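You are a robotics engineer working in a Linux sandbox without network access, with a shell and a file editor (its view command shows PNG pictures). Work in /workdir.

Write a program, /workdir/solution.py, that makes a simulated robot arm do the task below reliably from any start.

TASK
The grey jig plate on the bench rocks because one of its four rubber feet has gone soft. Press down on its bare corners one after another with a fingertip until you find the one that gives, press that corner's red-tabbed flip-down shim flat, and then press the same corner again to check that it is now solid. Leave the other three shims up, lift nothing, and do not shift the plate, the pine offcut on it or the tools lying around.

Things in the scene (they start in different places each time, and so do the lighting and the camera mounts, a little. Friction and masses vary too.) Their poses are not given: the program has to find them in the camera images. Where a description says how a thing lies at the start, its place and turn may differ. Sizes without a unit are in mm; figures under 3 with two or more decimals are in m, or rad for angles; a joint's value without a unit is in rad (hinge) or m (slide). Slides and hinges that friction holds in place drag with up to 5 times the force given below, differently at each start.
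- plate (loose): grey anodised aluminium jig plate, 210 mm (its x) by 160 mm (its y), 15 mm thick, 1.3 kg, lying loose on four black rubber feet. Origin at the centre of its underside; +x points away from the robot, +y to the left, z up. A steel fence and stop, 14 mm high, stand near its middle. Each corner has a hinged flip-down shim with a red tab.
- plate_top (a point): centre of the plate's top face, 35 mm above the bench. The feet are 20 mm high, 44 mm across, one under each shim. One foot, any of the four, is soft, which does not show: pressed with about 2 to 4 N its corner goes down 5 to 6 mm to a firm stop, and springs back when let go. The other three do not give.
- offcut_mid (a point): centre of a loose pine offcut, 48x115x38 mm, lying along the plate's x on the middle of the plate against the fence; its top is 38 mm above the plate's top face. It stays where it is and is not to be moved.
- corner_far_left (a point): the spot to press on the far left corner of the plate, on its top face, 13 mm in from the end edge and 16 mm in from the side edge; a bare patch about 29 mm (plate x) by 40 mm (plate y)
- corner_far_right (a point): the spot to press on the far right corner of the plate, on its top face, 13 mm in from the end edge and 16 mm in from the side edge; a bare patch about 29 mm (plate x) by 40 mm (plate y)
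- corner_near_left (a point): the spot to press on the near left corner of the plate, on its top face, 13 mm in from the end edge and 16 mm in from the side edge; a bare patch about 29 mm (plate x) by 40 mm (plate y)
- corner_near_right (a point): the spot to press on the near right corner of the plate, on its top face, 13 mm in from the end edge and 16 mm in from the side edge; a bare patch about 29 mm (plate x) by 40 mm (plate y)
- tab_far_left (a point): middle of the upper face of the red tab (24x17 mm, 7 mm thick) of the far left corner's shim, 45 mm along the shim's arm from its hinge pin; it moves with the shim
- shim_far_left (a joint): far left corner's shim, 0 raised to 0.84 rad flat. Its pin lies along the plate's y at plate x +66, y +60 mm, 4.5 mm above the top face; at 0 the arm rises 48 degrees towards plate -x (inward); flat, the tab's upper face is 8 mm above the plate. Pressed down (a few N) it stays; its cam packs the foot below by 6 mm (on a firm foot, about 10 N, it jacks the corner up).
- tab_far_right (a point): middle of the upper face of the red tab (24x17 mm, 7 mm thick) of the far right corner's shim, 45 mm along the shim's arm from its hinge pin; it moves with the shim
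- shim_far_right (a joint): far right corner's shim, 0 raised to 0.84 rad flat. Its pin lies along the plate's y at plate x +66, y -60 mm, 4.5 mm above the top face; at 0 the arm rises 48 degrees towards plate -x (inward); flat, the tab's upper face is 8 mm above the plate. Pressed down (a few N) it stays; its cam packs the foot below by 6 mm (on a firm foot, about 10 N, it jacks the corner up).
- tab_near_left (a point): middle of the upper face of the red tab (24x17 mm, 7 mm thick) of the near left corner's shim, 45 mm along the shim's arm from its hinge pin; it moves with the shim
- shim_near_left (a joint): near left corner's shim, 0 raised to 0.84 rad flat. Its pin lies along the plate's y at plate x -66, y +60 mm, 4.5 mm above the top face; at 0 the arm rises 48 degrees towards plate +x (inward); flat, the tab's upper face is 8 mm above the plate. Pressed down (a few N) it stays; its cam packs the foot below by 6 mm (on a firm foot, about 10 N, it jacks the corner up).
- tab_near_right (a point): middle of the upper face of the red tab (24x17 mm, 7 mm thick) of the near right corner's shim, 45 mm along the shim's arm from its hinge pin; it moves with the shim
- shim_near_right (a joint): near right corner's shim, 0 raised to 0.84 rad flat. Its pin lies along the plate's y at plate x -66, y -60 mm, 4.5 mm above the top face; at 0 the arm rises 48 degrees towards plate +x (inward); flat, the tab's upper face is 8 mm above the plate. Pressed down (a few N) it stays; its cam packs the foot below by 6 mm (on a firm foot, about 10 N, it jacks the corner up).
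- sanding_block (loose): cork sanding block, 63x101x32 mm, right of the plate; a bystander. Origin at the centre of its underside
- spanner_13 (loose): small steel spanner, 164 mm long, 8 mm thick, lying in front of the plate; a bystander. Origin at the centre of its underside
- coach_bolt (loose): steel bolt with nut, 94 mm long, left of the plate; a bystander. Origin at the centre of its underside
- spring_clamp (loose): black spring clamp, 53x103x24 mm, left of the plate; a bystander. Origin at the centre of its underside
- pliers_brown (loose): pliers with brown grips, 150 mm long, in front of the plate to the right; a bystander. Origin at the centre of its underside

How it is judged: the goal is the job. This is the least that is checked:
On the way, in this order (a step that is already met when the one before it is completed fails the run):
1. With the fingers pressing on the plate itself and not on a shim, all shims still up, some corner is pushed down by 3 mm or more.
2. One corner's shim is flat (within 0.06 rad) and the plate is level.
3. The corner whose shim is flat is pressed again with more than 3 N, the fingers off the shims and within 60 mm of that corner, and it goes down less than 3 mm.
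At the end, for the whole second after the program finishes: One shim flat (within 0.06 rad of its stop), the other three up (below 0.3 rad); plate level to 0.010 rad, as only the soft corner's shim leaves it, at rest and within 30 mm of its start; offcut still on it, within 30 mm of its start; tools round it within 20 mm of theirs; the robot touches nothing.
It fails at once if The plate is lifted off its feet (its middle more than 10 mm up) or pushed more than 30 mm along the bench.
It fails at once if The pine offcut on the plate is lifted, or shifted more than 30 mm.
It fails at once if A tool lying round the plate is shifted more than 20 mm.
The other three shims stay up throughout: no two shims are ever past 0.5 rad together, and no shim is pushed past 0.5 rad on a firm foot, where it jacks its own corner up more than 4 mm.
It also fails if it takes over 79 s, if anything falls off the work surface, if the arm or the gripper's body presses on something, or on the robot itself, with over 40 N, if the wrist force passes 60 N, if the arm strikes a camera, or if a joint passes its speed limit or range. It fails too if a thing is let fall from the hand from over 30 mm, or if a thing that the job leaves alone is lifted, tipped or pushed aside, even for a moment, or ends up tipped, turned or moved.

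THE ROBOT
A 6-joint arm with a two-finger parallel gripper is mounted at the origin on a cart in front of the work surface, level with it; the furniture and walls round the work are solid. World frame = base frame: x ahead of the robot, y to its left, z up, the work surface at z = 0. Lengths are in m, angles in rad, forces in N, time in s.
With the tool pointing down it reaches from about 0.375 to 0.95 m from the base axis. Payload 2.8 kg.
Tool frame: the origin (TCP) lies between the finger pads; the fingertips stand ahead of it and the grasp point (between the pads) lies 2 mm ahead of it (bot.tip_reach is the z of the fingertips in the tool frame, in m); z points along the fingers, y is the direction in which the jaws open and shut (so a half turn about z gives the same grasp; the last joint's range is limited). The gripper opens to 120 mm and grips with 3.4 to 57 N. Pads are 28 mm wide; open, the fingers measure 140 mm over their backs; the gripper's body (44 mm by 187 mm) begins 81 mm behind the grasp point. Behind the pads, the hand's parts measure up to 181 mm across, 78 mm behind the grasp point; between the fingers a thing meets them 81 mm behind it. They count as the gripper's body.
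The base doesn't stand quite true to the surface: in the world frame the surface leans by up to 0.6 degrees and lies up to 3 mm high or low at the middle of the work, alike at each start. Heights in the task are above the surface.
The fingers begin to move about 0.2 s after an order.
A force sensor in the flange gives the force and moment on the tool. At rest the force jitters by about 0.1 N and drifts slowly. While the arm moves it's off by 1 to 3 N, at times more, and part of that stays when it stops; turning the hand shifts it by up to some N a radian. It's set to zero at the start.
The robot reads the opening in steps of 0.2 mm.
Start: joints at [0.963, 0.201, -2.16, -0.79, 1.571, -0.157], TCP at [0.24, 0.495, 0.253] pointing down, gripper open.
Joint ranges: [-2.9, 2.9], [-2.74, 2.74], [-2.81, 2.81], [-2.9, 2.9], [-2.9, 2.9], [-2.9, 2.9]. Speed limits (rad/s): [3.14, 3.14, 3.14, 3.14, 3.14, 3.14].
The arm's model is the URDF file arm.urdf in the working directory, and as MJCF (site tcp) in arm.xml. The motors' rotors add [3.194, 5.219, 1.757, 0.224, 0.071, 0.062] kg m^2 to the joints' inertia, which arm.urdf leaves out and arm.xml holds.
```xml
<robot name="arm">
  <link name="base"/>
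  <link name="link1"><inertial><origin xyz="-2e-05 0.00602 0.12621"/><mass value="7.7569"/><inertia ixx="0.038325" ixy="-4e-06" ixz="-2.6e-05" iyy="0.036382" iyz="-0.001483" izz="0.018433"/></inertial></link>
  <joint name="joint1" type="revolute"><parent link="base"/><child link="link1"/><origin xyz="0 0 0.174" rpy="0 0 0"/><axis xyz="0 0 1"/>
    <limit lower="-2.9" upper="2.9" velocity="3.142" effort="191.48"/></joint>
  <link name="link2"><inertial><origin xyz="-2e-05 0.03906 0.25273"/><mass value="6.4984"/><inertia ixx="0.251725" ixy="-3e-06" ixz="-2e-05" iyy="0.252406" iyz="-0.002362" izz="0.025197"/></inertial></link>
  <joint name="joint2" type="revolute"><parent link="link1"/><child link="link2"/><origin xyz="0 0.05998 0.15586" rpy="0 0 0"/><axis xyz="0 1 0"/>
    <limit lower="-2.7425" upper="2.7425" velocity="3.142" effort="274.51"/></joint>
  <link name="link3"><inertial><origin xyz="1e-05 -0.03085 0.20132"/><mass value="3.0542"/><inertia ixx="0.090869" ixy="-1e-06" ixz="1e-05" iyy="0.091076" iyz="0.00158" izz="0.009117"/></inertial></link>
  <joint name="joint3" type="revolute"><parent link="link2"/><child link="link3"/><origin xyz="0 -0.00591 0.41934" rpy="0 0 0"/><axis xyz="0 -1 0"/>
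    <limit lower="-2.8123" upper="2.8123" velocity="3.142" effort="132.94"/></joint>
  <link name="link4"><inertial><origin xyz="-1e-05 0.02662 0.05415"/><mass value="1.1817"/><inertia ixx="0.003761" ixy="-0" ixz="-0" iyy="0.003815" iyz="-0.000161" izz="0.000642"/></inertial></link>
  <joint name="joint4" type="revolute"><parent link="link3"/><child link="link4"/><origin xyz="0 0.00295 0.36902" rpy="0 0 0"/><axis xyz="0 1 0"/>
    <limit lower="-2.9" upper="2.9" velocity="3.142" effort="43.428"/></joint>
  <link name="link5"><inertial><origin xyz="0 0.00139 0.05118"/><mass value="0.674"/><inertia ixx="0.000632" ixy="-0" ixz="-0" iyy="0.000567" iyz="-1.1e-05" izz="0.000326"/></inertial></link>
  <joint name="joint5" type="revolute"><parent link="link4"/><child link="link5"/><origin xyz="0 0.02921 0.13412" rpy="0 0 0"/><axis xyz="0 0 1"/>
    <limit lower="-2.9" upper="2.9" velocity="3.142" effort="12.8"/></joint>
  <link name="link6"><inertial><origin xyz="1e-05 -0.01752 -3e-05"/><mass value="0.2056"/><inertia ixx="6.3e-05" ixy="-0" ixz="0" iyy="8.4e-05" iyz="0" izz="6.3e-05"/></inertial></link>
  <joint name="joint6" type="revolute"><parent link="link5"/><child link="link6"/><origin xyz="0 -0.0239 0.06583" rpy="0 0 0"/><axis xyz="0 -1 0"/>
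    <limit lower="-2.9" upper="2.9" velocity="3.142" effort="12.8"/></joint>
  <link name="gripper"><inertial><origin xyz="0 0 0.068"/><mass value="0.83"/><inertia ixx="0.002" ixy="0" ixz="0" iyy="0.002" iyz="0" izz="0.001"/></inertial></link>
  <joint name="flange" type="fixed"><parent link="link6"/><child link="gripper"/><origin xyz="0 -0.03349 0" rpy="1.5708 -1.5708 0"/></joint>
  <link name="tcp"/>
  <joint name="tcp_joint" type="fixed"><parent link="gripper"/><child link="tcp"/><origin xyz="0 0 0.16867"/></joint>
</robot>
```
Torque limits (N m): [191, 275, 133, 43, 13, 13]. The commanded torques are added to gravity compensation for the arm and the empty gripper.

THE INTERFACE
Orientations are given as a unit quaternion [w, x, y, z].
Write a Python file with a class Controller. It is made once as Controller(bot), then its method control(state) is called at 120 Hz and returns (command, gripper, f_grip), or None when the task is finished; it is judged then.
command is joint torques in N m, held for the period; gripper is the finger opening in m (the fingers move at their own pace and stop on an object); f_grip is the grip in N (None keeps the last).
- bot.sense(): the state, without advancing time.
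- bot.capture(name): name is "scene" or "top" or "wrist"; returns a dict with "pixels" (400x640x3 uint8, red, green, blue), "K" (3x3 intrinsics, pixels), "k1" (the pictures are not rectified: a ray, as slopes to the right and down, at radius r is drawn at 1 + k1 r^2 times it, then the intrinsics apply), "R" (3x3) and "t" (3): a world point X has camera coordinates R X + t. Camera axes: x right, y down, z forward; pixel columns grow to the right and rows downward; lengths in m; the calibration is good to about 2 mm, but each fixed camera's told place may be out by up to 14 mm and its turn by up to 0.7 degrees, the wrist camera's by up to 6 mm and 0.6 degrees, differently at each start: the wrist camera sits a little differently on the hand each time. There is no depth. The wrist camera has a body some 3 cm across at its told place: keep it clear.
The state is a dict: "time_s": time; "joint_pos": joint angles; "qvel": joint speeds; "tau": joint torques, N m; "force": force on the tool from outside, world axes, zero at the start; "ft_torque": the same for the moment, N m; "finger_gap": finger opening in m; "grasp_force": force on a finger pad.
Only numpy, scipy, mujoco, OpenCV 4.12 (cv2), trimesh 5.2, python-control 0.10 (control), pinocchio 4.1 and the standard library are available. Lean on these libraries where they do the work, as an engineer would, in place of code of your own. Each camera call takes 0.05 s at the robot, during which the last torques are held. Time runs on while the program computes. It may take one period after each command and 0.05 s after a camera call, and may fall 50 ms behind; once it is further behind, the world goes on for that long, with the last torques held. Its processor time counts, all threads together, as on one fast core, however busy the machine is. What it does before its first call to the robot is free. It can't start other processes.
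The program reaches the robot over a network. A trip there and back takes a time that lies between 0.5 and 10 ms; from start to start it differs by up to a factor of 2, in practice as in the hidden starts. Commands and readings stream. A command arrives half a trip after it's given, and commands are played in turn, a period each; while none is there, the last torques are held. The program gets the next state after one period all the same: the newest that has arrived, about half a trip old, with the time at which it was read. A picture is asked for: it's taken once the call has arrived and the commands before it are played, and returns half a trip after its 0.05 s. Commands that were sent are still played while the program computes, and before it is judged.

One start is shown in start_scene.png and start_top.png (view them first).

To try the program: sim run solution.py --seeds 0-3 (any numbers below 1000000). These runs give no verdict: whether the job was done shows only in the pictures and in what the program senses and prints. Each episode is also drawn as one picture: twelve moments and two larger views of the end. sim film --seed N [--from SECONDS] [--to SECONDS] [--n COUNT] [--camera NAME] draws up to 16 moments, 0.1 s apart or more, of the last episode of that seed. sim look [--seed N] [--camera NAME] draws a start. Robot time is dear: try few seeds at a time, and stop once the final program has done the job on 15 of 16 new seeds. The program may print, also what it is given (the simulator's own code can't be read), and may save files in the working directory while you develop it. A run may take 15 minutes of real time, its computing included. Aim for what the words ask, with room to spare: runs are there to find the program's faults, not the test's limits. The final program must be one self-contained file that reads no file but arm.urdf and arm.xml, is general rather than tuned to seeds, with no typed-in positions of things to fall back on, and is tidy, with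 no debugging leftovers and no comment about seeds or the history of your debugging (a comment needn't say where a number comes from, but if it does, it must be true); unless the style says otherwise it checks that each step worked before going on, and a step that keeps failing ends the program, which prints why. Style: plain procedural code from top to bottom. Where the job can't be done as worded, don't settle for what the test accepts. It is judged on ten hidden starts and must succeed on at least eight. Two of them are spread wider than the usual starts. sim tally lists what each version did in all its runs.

View /workdir/start_scene.png

View /workdir/start_top.png

```bash
cd /workdir; ls -la; cat arm.xml; sim --help; sim run --help; nproc
```

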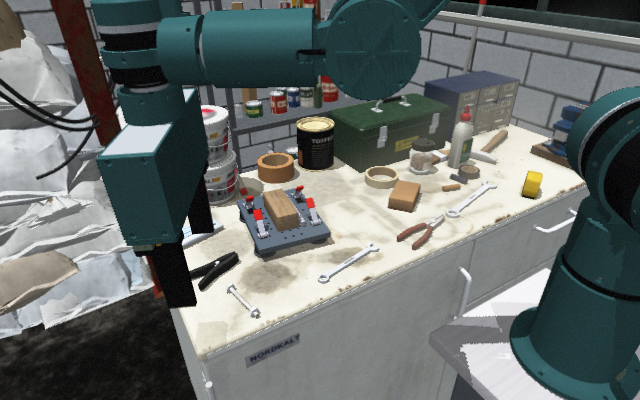

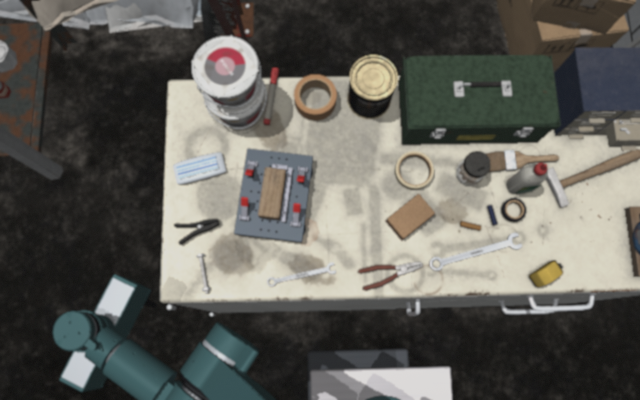

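```text
total 768
drwxr-xr-x  3 agent agent   4096 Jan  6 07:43 .
drwxr-xr-x 23 root  root    4096 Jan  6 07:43 ..
-rw-r--r--  1 agent agent   3051 Jan  1  1970 arm.urdf
-rw-r--r--  1 agent agent   2091 Jan  1  1970 arm.xml
drwxr-xr-x  2 agent agent   4096 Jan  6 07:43 pics
-rw-r--r--  1 agent agent 445345 Jan  1  1970 start_scene.png
-rw-r--r--  1 agent agent 317272 Jan  1  1970 start_top.png
<mujoco model="arm">
  <compiler angle="radian" eulerseq="XYZ"/>
  <worldbody>
    <body name="link1" pos="0 0 0.174" euler="0 0 0">
      <joint name="joint1" axis="0 0 1" range="-2.9 2.9" armature="3.19"/>
      <inertial pos="-2e-05 0.00602 0.12621" mass="7.7569" fullinertia="0.038325 0.036382 0.018433 -4e-06 -2.6e-05 -0.001483"/>
      <body name="link2" pos="0 0.05998 0.15586" euler="0 0 0">
        <joint name="joint2" axis="0 1 0" range="-2.7425 2.7425" armature="5.22"/>
        <inertial pos="-2e-05 0.03906 0.25273" mass="6.4984" fullinertia="0.251725 0.252406 0.025197 -3e-06 -2e-05 -0.002362"/>
        <body name="link3" pos="0 -0.00591 0.41934" euler="0 0 0">
          <joint name="joint3" axis="0 -1 0" range="-2.8123 2.8123" armature="1.76"/>
          <inertial pos="1e-05 -0.03085 0.20132" mass="3.0542" fullinertia="0.090869 0.091076 0.009117 -1e-06 1e-05 0.00158"/>
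          <body name="link4" pos="0 0.00295 0.36902" euler="0 0 0">
            <joint name="joint4" axis="0 1 0" range="-2.9 2.9" armature="0.224"/>
            <inertial pos="-1e-05 0.02662 0.05415" mass="1.1817" fullinertia="0.003761 0.003815 0.000642 -0 -0 -0.000161"/>
            <body name="link5" pos="0 0.02921 0.13412" euler="0 0 0">
              <joint name="joint5" axis="0 0 1" range="-2.9 2.9" armature="0.0714"/>
              <inertial pos="0 0.00139 0.05118" mass="0.674" fullinertia="0.000632 0.000567 0.000326 -0 -0 -1.1e-05"/>
              <body name="link6" pos="0 -0.0239 0.06583" euler="0 0 0">
                <joint name="joint6" axis="0 -1 0" range="-2.9 2.9" armature="0.0624"/>
                <inertial pos="1e-05 -0.01752 -3e-05" mass="0.2056" fullinertia="6.3e-05 8.4e-05 6.3e-05 -0 0 0"/>
                <body name="gripper" pos="0 -0.03349 0" euler="1.5708 -1.5708 0">
                  <inertial pos="0 0 0.068" mass="0.83" diaginertia="0.002 0.002 0.001"/>
                  <site name="tcp" pos="0 0 0.16867"/>
                </body>
              </body>
            </body>
          </body>
        </body>
      </body>
    </body>
  </worldbody>
</mujoco>usage: sim [-h] {run,look,film,tally} ...

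positional arguments:
  {run,look,film,tally}

options:
  -h, --help            show this help message and exit
usage: sim run [-h] [--seeds SEEDS] [--film] program

positional arguments:
  program

options:
  -h, --help     show this help message and exit
  --seeds SEEDS
  --film
4
```

```bash
cd /workdir; sim look --help; sim film --help; for s in 1 2 3 4 5 6; do sim look --seed $s --camera top; done; sim look --seed 1 --camera wrist; ls pics; sim tally
```

```text
usage: sim look [-h] [--seed SEED] [--camera CAMERA]

options:
  -h, --help       show this help message and exit
  --seed SEED
  --camera CAMERA
usage: sim film [-h] [--seed SEED] [--from START] [--to STOP] [--n N]
                [--camera CAMERA]

options:
  -h, --help       show this help message and exit
  --seed SEED
  --from START
  --to STOP
  --n N
  --camera CAMERA
picture: /workdir/pics/look_1.png
picture: /workdir/pics/look_2.png
picture: /workdir/pics/look_3.png
picture: /workdir/pics/look_4.png
picture: /workdir/pics/look_5.png
picture: /workdir/pics/look_6.png
picture: /workdir/pics/look_7.png
look_1.png
look_2.png
look_3.png
look_4.png
look_5.png
look_6.png
look_7.png
no runs yet
```

```bash
cd /workdir; python3 -c "
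import cv2,numpy as np
im=[cv2.imread(f'pics/look_{i}.png') for i in range(1,8)]
print([i.shape for i in im])
im.append(im[0]*0)
cv2.imwrite('m.png',np.vstack([np.hstack(im[i:i+2]) for i in (0,2,4,6)]))"
```

View /workdir/m.png

```text
[(400, 640, 3), (400, 640, 3), (400, 640, 3), (400, 640, 3), (400, 640, 3), (400, 640, 3), (400, 640, 3)]
```

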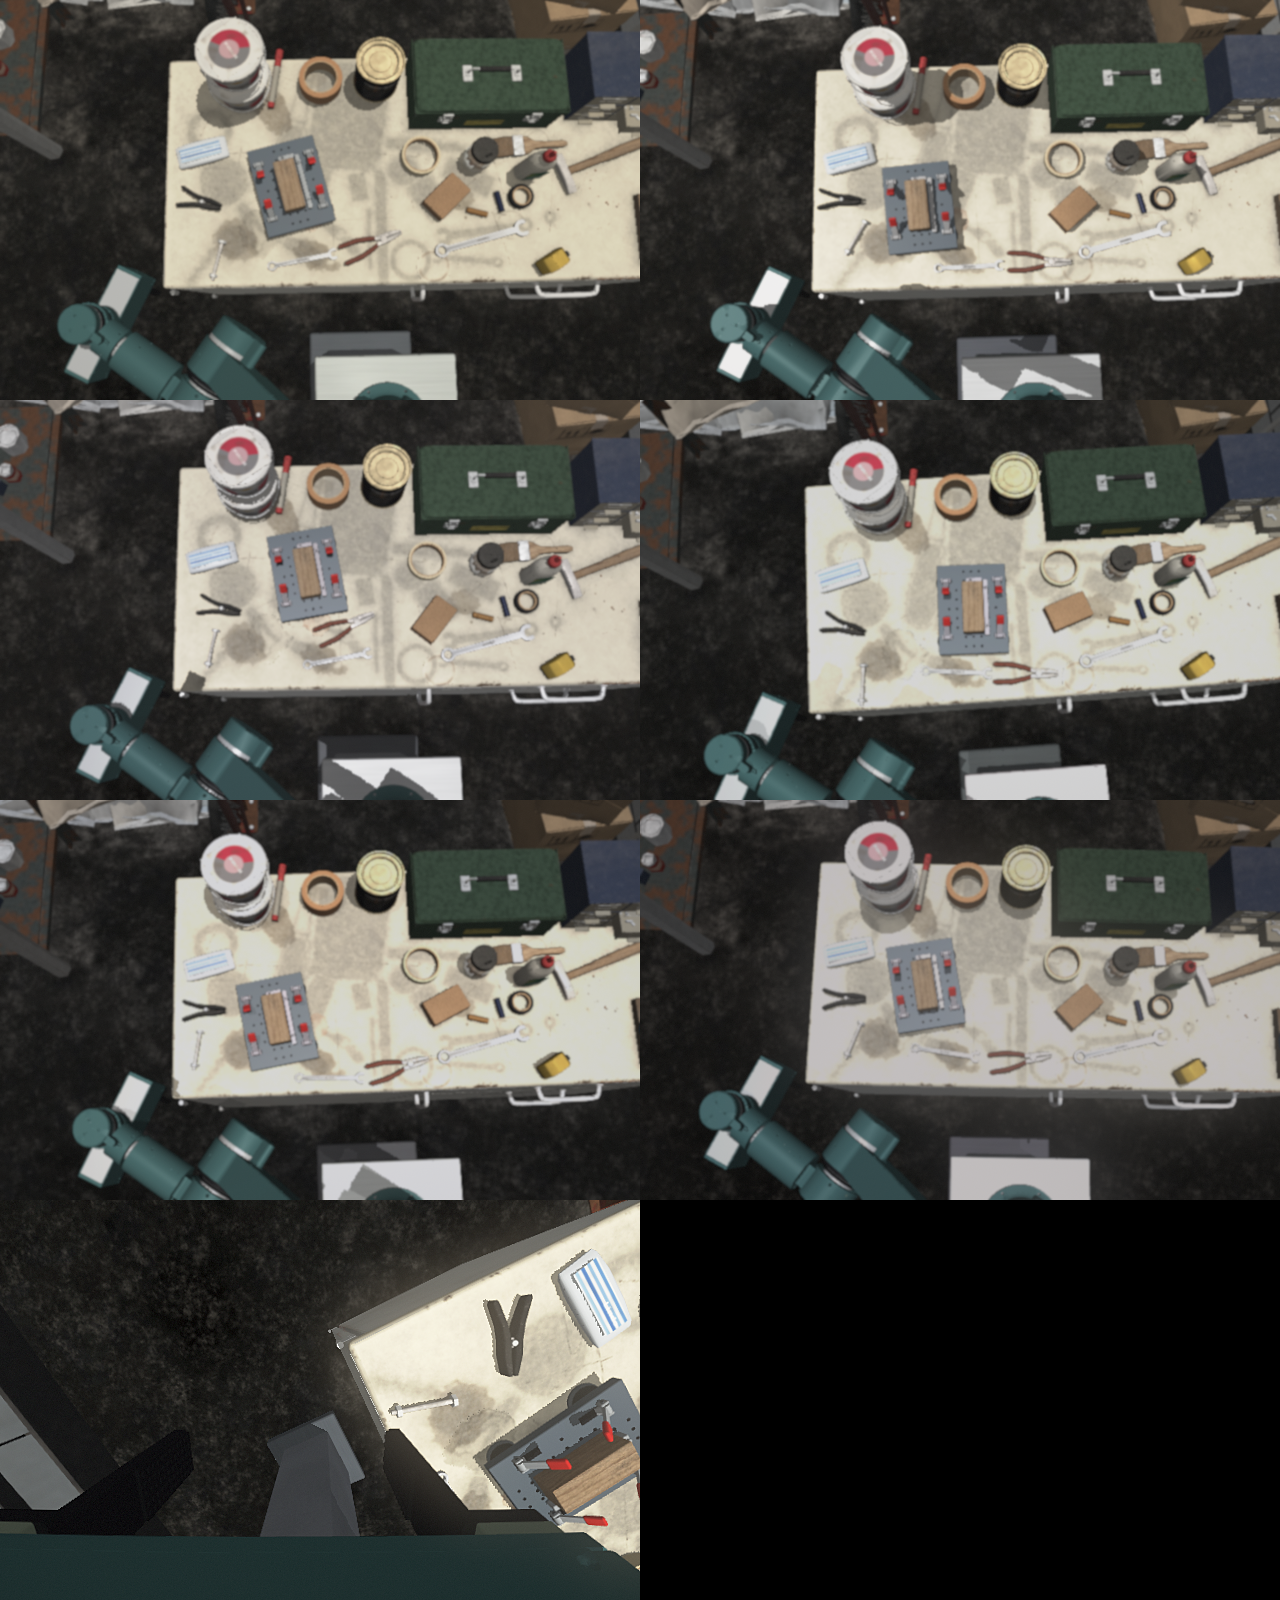

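```bash
cd /workdir; mkdir -p dev; cat > dev/p0.py <<'E'
import numpy as np, pickle
class Controller:
    def __init__(s,bot):
        s.bot=bot; print(bot.tip_reach,[a for a in dir(bot) if a[0]!='_'])
    def control(s,st):
        print(st)
        d={n:s.bot.capture(n) for n in('top','scene','wrist')}
        d['st']=st
        pickle.dump(d,open('dev/p0.pkl','wb'))
        return None
E
sim run dev/p0.py --seeds 1; python3 -c "
import pickle,numpy as np,mujoco
np.set_printoptions(precision=4,suppress=True)
d=pickle.load(open('dev/p0.pkl','rb'))
m=mujoco.MjModel.from_xml_path('arm.xml');D=mujoco.MjData(m);D.qpos[:]=d['st']['joint_pos'];mujoco.mj_forward(m,D)
p=D.site_xpos[0];R=D.site_xmat[0].reshape(3,3);print(p,R)
for n in('top','scene','wrist'):
  c=d[n];print(n,c.keys(),c['K'],c['k1'],c['R'],-c['R'].T@c['t'])
print(R.T@(-c['R'].T@c['t']-p),R.T@c['R'].T)
"
```

```text
seed 1: ran (1.45 s)
  peaks (forces smoothed over 0.04 s; joint_speed as a share of its limit): {'wrist_N': 0.54, 'joint_speed': 0.01}
  printed:
    0.014 ['IKError', 'capture', 'sense', 'tip_reach']
    {'time_s': 0.0, 'joint_pos': array([ 0.96256891,  0.20548169, -2.16645437, -0.78627743,  1.57079284,
           -0.1573993 ]), 'qvel': array([-2.71943509e-04,  2.83830076e-04, -1.25147277e-03, -7.09882450e-05,
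            1.56630427e-03,  1.21075974e-03]), 'tau': array([  0.18040975, -23.53944084,  14.82449623,  -3.59554734,
             0.03130621,   0.02910954]), 'force': array([0., 0., 0.]), 'ft_torque': array([0.01237547, 0.00824983, 0.00466321]), 'grasp_force': 0.0, 'finger_gap': 0.120062}
1 run
[0.2372 0.4915 0.2464] [[ 0.4357  0.9001 -0.0085]
 [ 0.9    -0.4357 -0.0122]
 [-0.0147 -0.0023 -0.9999]]
top dict_keys(['pixels', 'K', 'k1', 'R', 't']) [[584.7629   0.     319.816 ]
 [  0.     584.7629 201.0083]
 [  0.       0.       1.    ]] -0.061050181774369876 [[-0.0187 -0.9998 -0.0078]
 [-0.9834  0.0198 -0.1805]
 [ 0.1806  0.0043 -0.9835]] [0.2486 0.1527 1.3527]
scene dict_keys(['pixels', 'K', 'k1', 'R', 't']) [[402.0094   0.     319.2507]
 [  0.     402.0094 201.5906]
 [  0.       0.       1.    ]] -0.014717154085250452 [[-0.4985 -0.8667 -0.0173]
 [-0.4528  0.2773 -0.8474]
 [ 0.7392 -0.4146 -0.5307]] [-0.1325  0.5402  0.5427]
wrist dict_keys(['pixels', 'K', 'k1', 'R', 't']) [[279.0876   0.     319.4752]
 [  0.     279.0876 200.3669]
 [  0.       0.       1.    ]] -0.02442398728462056 [[ 0.9    -0.436  -0.002 ]
 [-0.4187 -0.8656  0.2746]
 [-0.1214 -0.2463 -0.9616]] [0.2835 0.5523 0.3927]
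[ 0.0727  0.0149 -0.1475] [[-0.0003 -0.9655 -0.2604]
 [ 1.     -0.0003  0.0003]
 [-0.0003 -0.2604  0.9655]]
```

```bash
cd /workdir; python3 -c "
import pickle,numpy as np,cv2
d=pickle.load(open('dev/p0.pkl','rb'))
a=cv2.resize(d['top']['pixels'][0:260,150:420,::-1],None,fx=3,fy=3,interpolation=cv2.INTER_CUBIC)
b=cv2.resize(d['scene']['pixels'][60:320,150:420,::-1],None,fx=3,fy=3,interpolation=cv2.INTER_CUBIC)
cv2.imwrite('m.png',np.hstack([a,b]))
c=d['top']
def bp(u,v,z):
  r=np.linalg.inv(c['K'])@[u,v,1];r[:2]/=1+c['k1']*(r[:2]@r[:2]);r=c['R'].T@r;o=-c['R'].T@c['t'];return (o+r*(z-o[2])/r[2]).round(3)
print([bp(*p,.035) for p in[(248,152),(314,136),(334,222),(267,239)]])
for z in (0,.1,.2,.25,.3):print(z,bp(230,49,z),bp(230,83,z),bp(240,112,z))
print(bp(380,100,0),bp(320,100,0))
"
```

View /workdir/m.png

```text
[array([0.61 , 0.324, 0.035]), array([0.646, 0.169, 0.035]), array([0.441, 0.127, 0.035]), array([0.405, 0.28 , 0.035])]
0 [0.886 0.375 0.   ] [0.796 0.374 0.   ] [0.721 0.348 0.   ]
0.1 [0.839 0.358 0.1  ] [0.756 0.357 0.1  ] [0.686 0.334 0.1  ]
0.2 [0.792 0.342 0.2  ] [0.715 0.341 0.2  ] [0.651 0.319 0.2  ]
0.25 [0.768 0.334 0.25 ] [0.695 0.333 0.25 ] [0.633 0.312 0.25 ]
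0.3 [0.745 0.326 0.3  ] [0.675 0.325 0.3  ] [0.616 0.305 0.3  ]
[0.744 0.008 0.   ] [0.747 0.154 0.   ]
```

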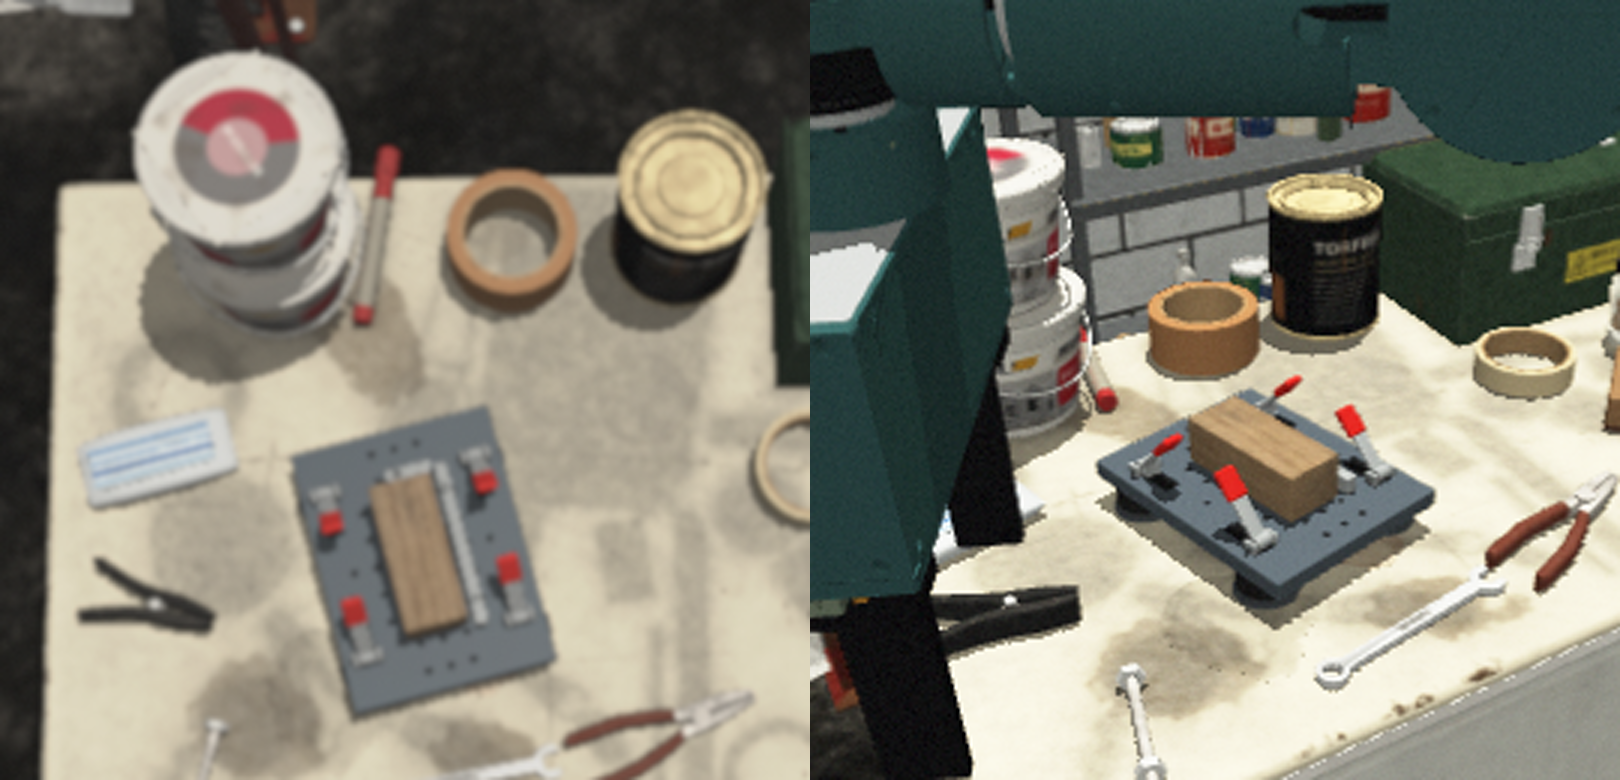

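```bash
cd /workdir; cat > dev/base.py <<'E'
import itertools
from types import SimpleNamespace

import cv2
import mujoco
import numpy as np
from scipy.optimize import least_squares
from scipy.spatial.transform import Rotation

DT = 1 / 120
MODEL = mujoco.MjModel.from_xml_path("arm.xml")
DATA = mujoco.MjData(MODEL)
SIGNS = np.array([[1, 1], [1, -1], [-1, -1], [-1, 1]])
PLATE_TOP = 0.035
arm = SimpleNamespace()

def kinematics(q):
    DATA.qpos[:] = q
    mujoco.mj_kinematics(MODEL, DATA)
    mujoco.mj_comPos(MODEL, DATA)
    jac = np.zeros((6, 6))
    mujoco.mj_jacSite(MODEL, DATA, jac[:3], jac[3:], 0)
    rot = DATA.site_xmat[0].reshape(3, 3).copy()
    reach = rot[:, 2] * arm.bot.tip_reach
    jac[:3] += np.cross(jac[3:].T, reach).T
    return DATA.site_xpos[0] + reach, rot, jac

def hand_rotation(yaw, lean=0.0):
    return Rotation.from_euler("xzy", [np.pi, yaw, -lean]).as_matrix()

def inverse_kinematics(tip, rot, q):
    for _ in range(30):
        p, r, jac = kinematics(q)
        error = np.r_[tip - p, Rotation.from_matrix(rot @ r.T).as_rotvec()]
        if np.abs(error).max() < 1e-6:
            break
        step = np.linalg.solve(jac, error)
        q = q + step * min(1, 0.4 / np.abs(step).max())
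    return q

W = 22.0
def servo(q_ref, integrate=True):
    q, qd = arm.state["joint_pos"], arm.state["qvel"]
    v_ref = (q_ref - arm.q_ref) / DT
    a_ref = (v_ref - arm.v_ref) / DT
    error = arm.q_ref - q
    arm.q_ref, arm.v_ref = q_ref, v_ref
    if integrate:
        arm.integral = arm.integral + error * DT
    DATA.qpos[:], DATA.qvel[:] = q, v_ref
    DATA.qacc[:] = np.clip(a_ref, -10, 10) + W**2 * (error + 4 * arm.integral) + 1.6 * W * (v_ref - qd)
    mujoco.mj_inverse(MODEL, DATA)
    tau = DATA.qfrc_inverse.copy()
    s = arm.state
    LOG.append(np.r_[s["time_s"], kinematics(q)[0], kinematics(q_ref)[0], s["force"], error, tau, qd, s["ft_torque"]])
    arm.state = yield tau, arm.gap, None
MODEL.opt.gravity[:] = 0
LOG = []

def smooth(s):
    return s**3 * (10 - 15 * s + 6 * s * s)

def hold(t):
    for _ in range(int(t / DT)):
        yield from servo(arm.q_ref)

def move(tip, yaw, lean=0.0, speed=0.25):
    tip0, yaw0, lean0 = arm.tip, arm.yaw, arm.lean
    n = int(max(0.5, 1.9 * np.linalg.norm(tip - tip0) / speed, 1.9 * abs(yaw - yaw0) / 2.0) / DT)
    for i in range(1, n + 1):
        s = smooth(i / n)
        arm.tip, arm.yaw, arm.lean = tip0 + s * (tip - tip0), yaw0 + s * (yaw - yaw0), lean0 + s * (lean - lean0)
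        yield from servo(inverse_kinematics(arm.tip, hand_rotation(arm.yaw, arm.lean), arm.q_ref))

def back_project(view, pixels, z):
    rays = cv2.undistortPoints(np.reshape(pixels, (-1, 1, 2)).astype(float), view["K"], np.array([view["k1"], 0, 0, 0]))[:, 0]
    rays = np.c_[rays, np.ones(len(rays))] @ view["R"]
    eye = -view["R"].T @ view["t"]
    return eye + rays * ((z - eye[2]) / rays[:, 2:])

def red_blobs(view):
    r, g, b = np.moveaxis(view["pixels"].astype(np.float32), 2, 0)
    other = np.maximum(g, b)
    mask = (r > 1.6 * other) & (r - other > 30)
    _, _, stats, centres = cv2.connectedComponentsWithStats(mask.astype(np.uint8))
    return centres[1:][stats[1:, cv2.CC_STAT_AREA] >= 6]

def coarse(view):
    pts = back_project(view, red_blobs(view), PLATE_TOP + 0.038)
    pts = pts[:, 0] + 1j * pts[:, 1]
    pattern = SIGNS @ [0.036, 0.06j]
    best = (np.inf,)
    for a, b in itertools.permutations(pts, 2):
        turn = (a - b) / (pattern[0] - pattern[2])
        if abs(abs(turn) - 1) > 0.15 or turn.real < 0:
            continue
        dist = np.abs(((a + b) / 2 + turn * pattern)[:, None] - pts)
        found = pts[dist.argmin(1)]
        cost = dist.min(1).sum()
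        if cost < best[0]:
            best = (cost, found.mean(), np.angle(np.vdot(pattern, found - found.mean())))
    return best

def setup(bot, state):
    arm.bot, arm.state = bot, state
    arm.q_ref = state["joint_pos"].copy(); arm.v_ref = np.zeros(6); arm.integral = np.zeros(6)
    arm.tip, rot, _ = kinematics(arm.q_ref)
    arm.yaw, arm.lean = np.arctan2(rot[1, 0], rot[0, 0]), 0.0
    arm.gap = 0.12
    arm.q_ref = inverse_kinematics(arm.tip, hand_rotation(arm.yaw), arm.q_ref)

class Controller:
    def __init__(self, bot):
        self.bot, self.job = bot, None
    def control(self, state):
        try:
            if self.job is None:
                setup(self.bot, state)
                self.job = job()
                return next(self.job)
            return self.job.send(state)
        except StopIteration:
            return None
E
cat dev/base.py > dev/p1.py; cat >> dev/p1.py <<'E'
import pickle
def job():
    top = arm.bot.capture("top")
    c = coarse(top); print(c)
    cen = np.array([c[1].real, c[1].imag, 0.2])
    views=[]
    yield from hold(0.2)
    for yaw in (0.0,1.4,2.8):
        yield from move(cen - 0.035*np.array([np.cos(yaw),np.sin(yaw),0]), yaw, speed=0.4)
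        yield from hold(0.5)
        v=arm.bot.capture("wrist"); v['q']=arm.state['joint_pos']; views.append(v)
        yield from hold(0.1)
    arm.gap=0
    yield from move(cen-[0.12,0,0.05],1.0)
    yield from hold(1.5)
    ex=[arm.bot.capture(n) for n in("wrist","scene")]
    yield from move(cen-[0.12,0,0.05],2.6)
    yield from hold(.5)
    ex+=[arm.bot.capture(n) for n in("wrist","scene")]
    for i in range(240):
        arm.tip=arm.tip-[0,0,0.01*DT]
        yield from servo(inverse_kinematics(arm.tip, hand_rotation(arm.yaw), arm.q_ref))
    yield from hold(1)
    pickle.dump(dict(top=top,views=views,ex=ex,log=np.array(LOG)),open('dev/d_%d.pkl'%(c[1].real*1e4),'wb'))
E
sim run dev/p1.py --seeds 3; ls dev pics; python3 -c "import matplotlib"
```

```text
seed 3: ran (16.67 s)
  peaks (forces smoothed over 0.04 s; joint_speed as a share of its limit): {'wrist_N': 1.13, 'joint_speed': 0.68}
  printed:
    (np.float64(0.0061143059346656665), np.complex128(0.5818844056073983+0.17794672377890985j), np.float64(0.16992166405014092))
seed 3 drawn, picture: /workdir/pics/film_2_3.png
1 run
dev:
base.py
d_5818.pkl
p0.pkl
p0.py
p1.py

pics:
film_2_3.png
look_1.png
look_2.png
look_3.png
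look_4.png
look_5.png
look_6.png
look_7.png
```

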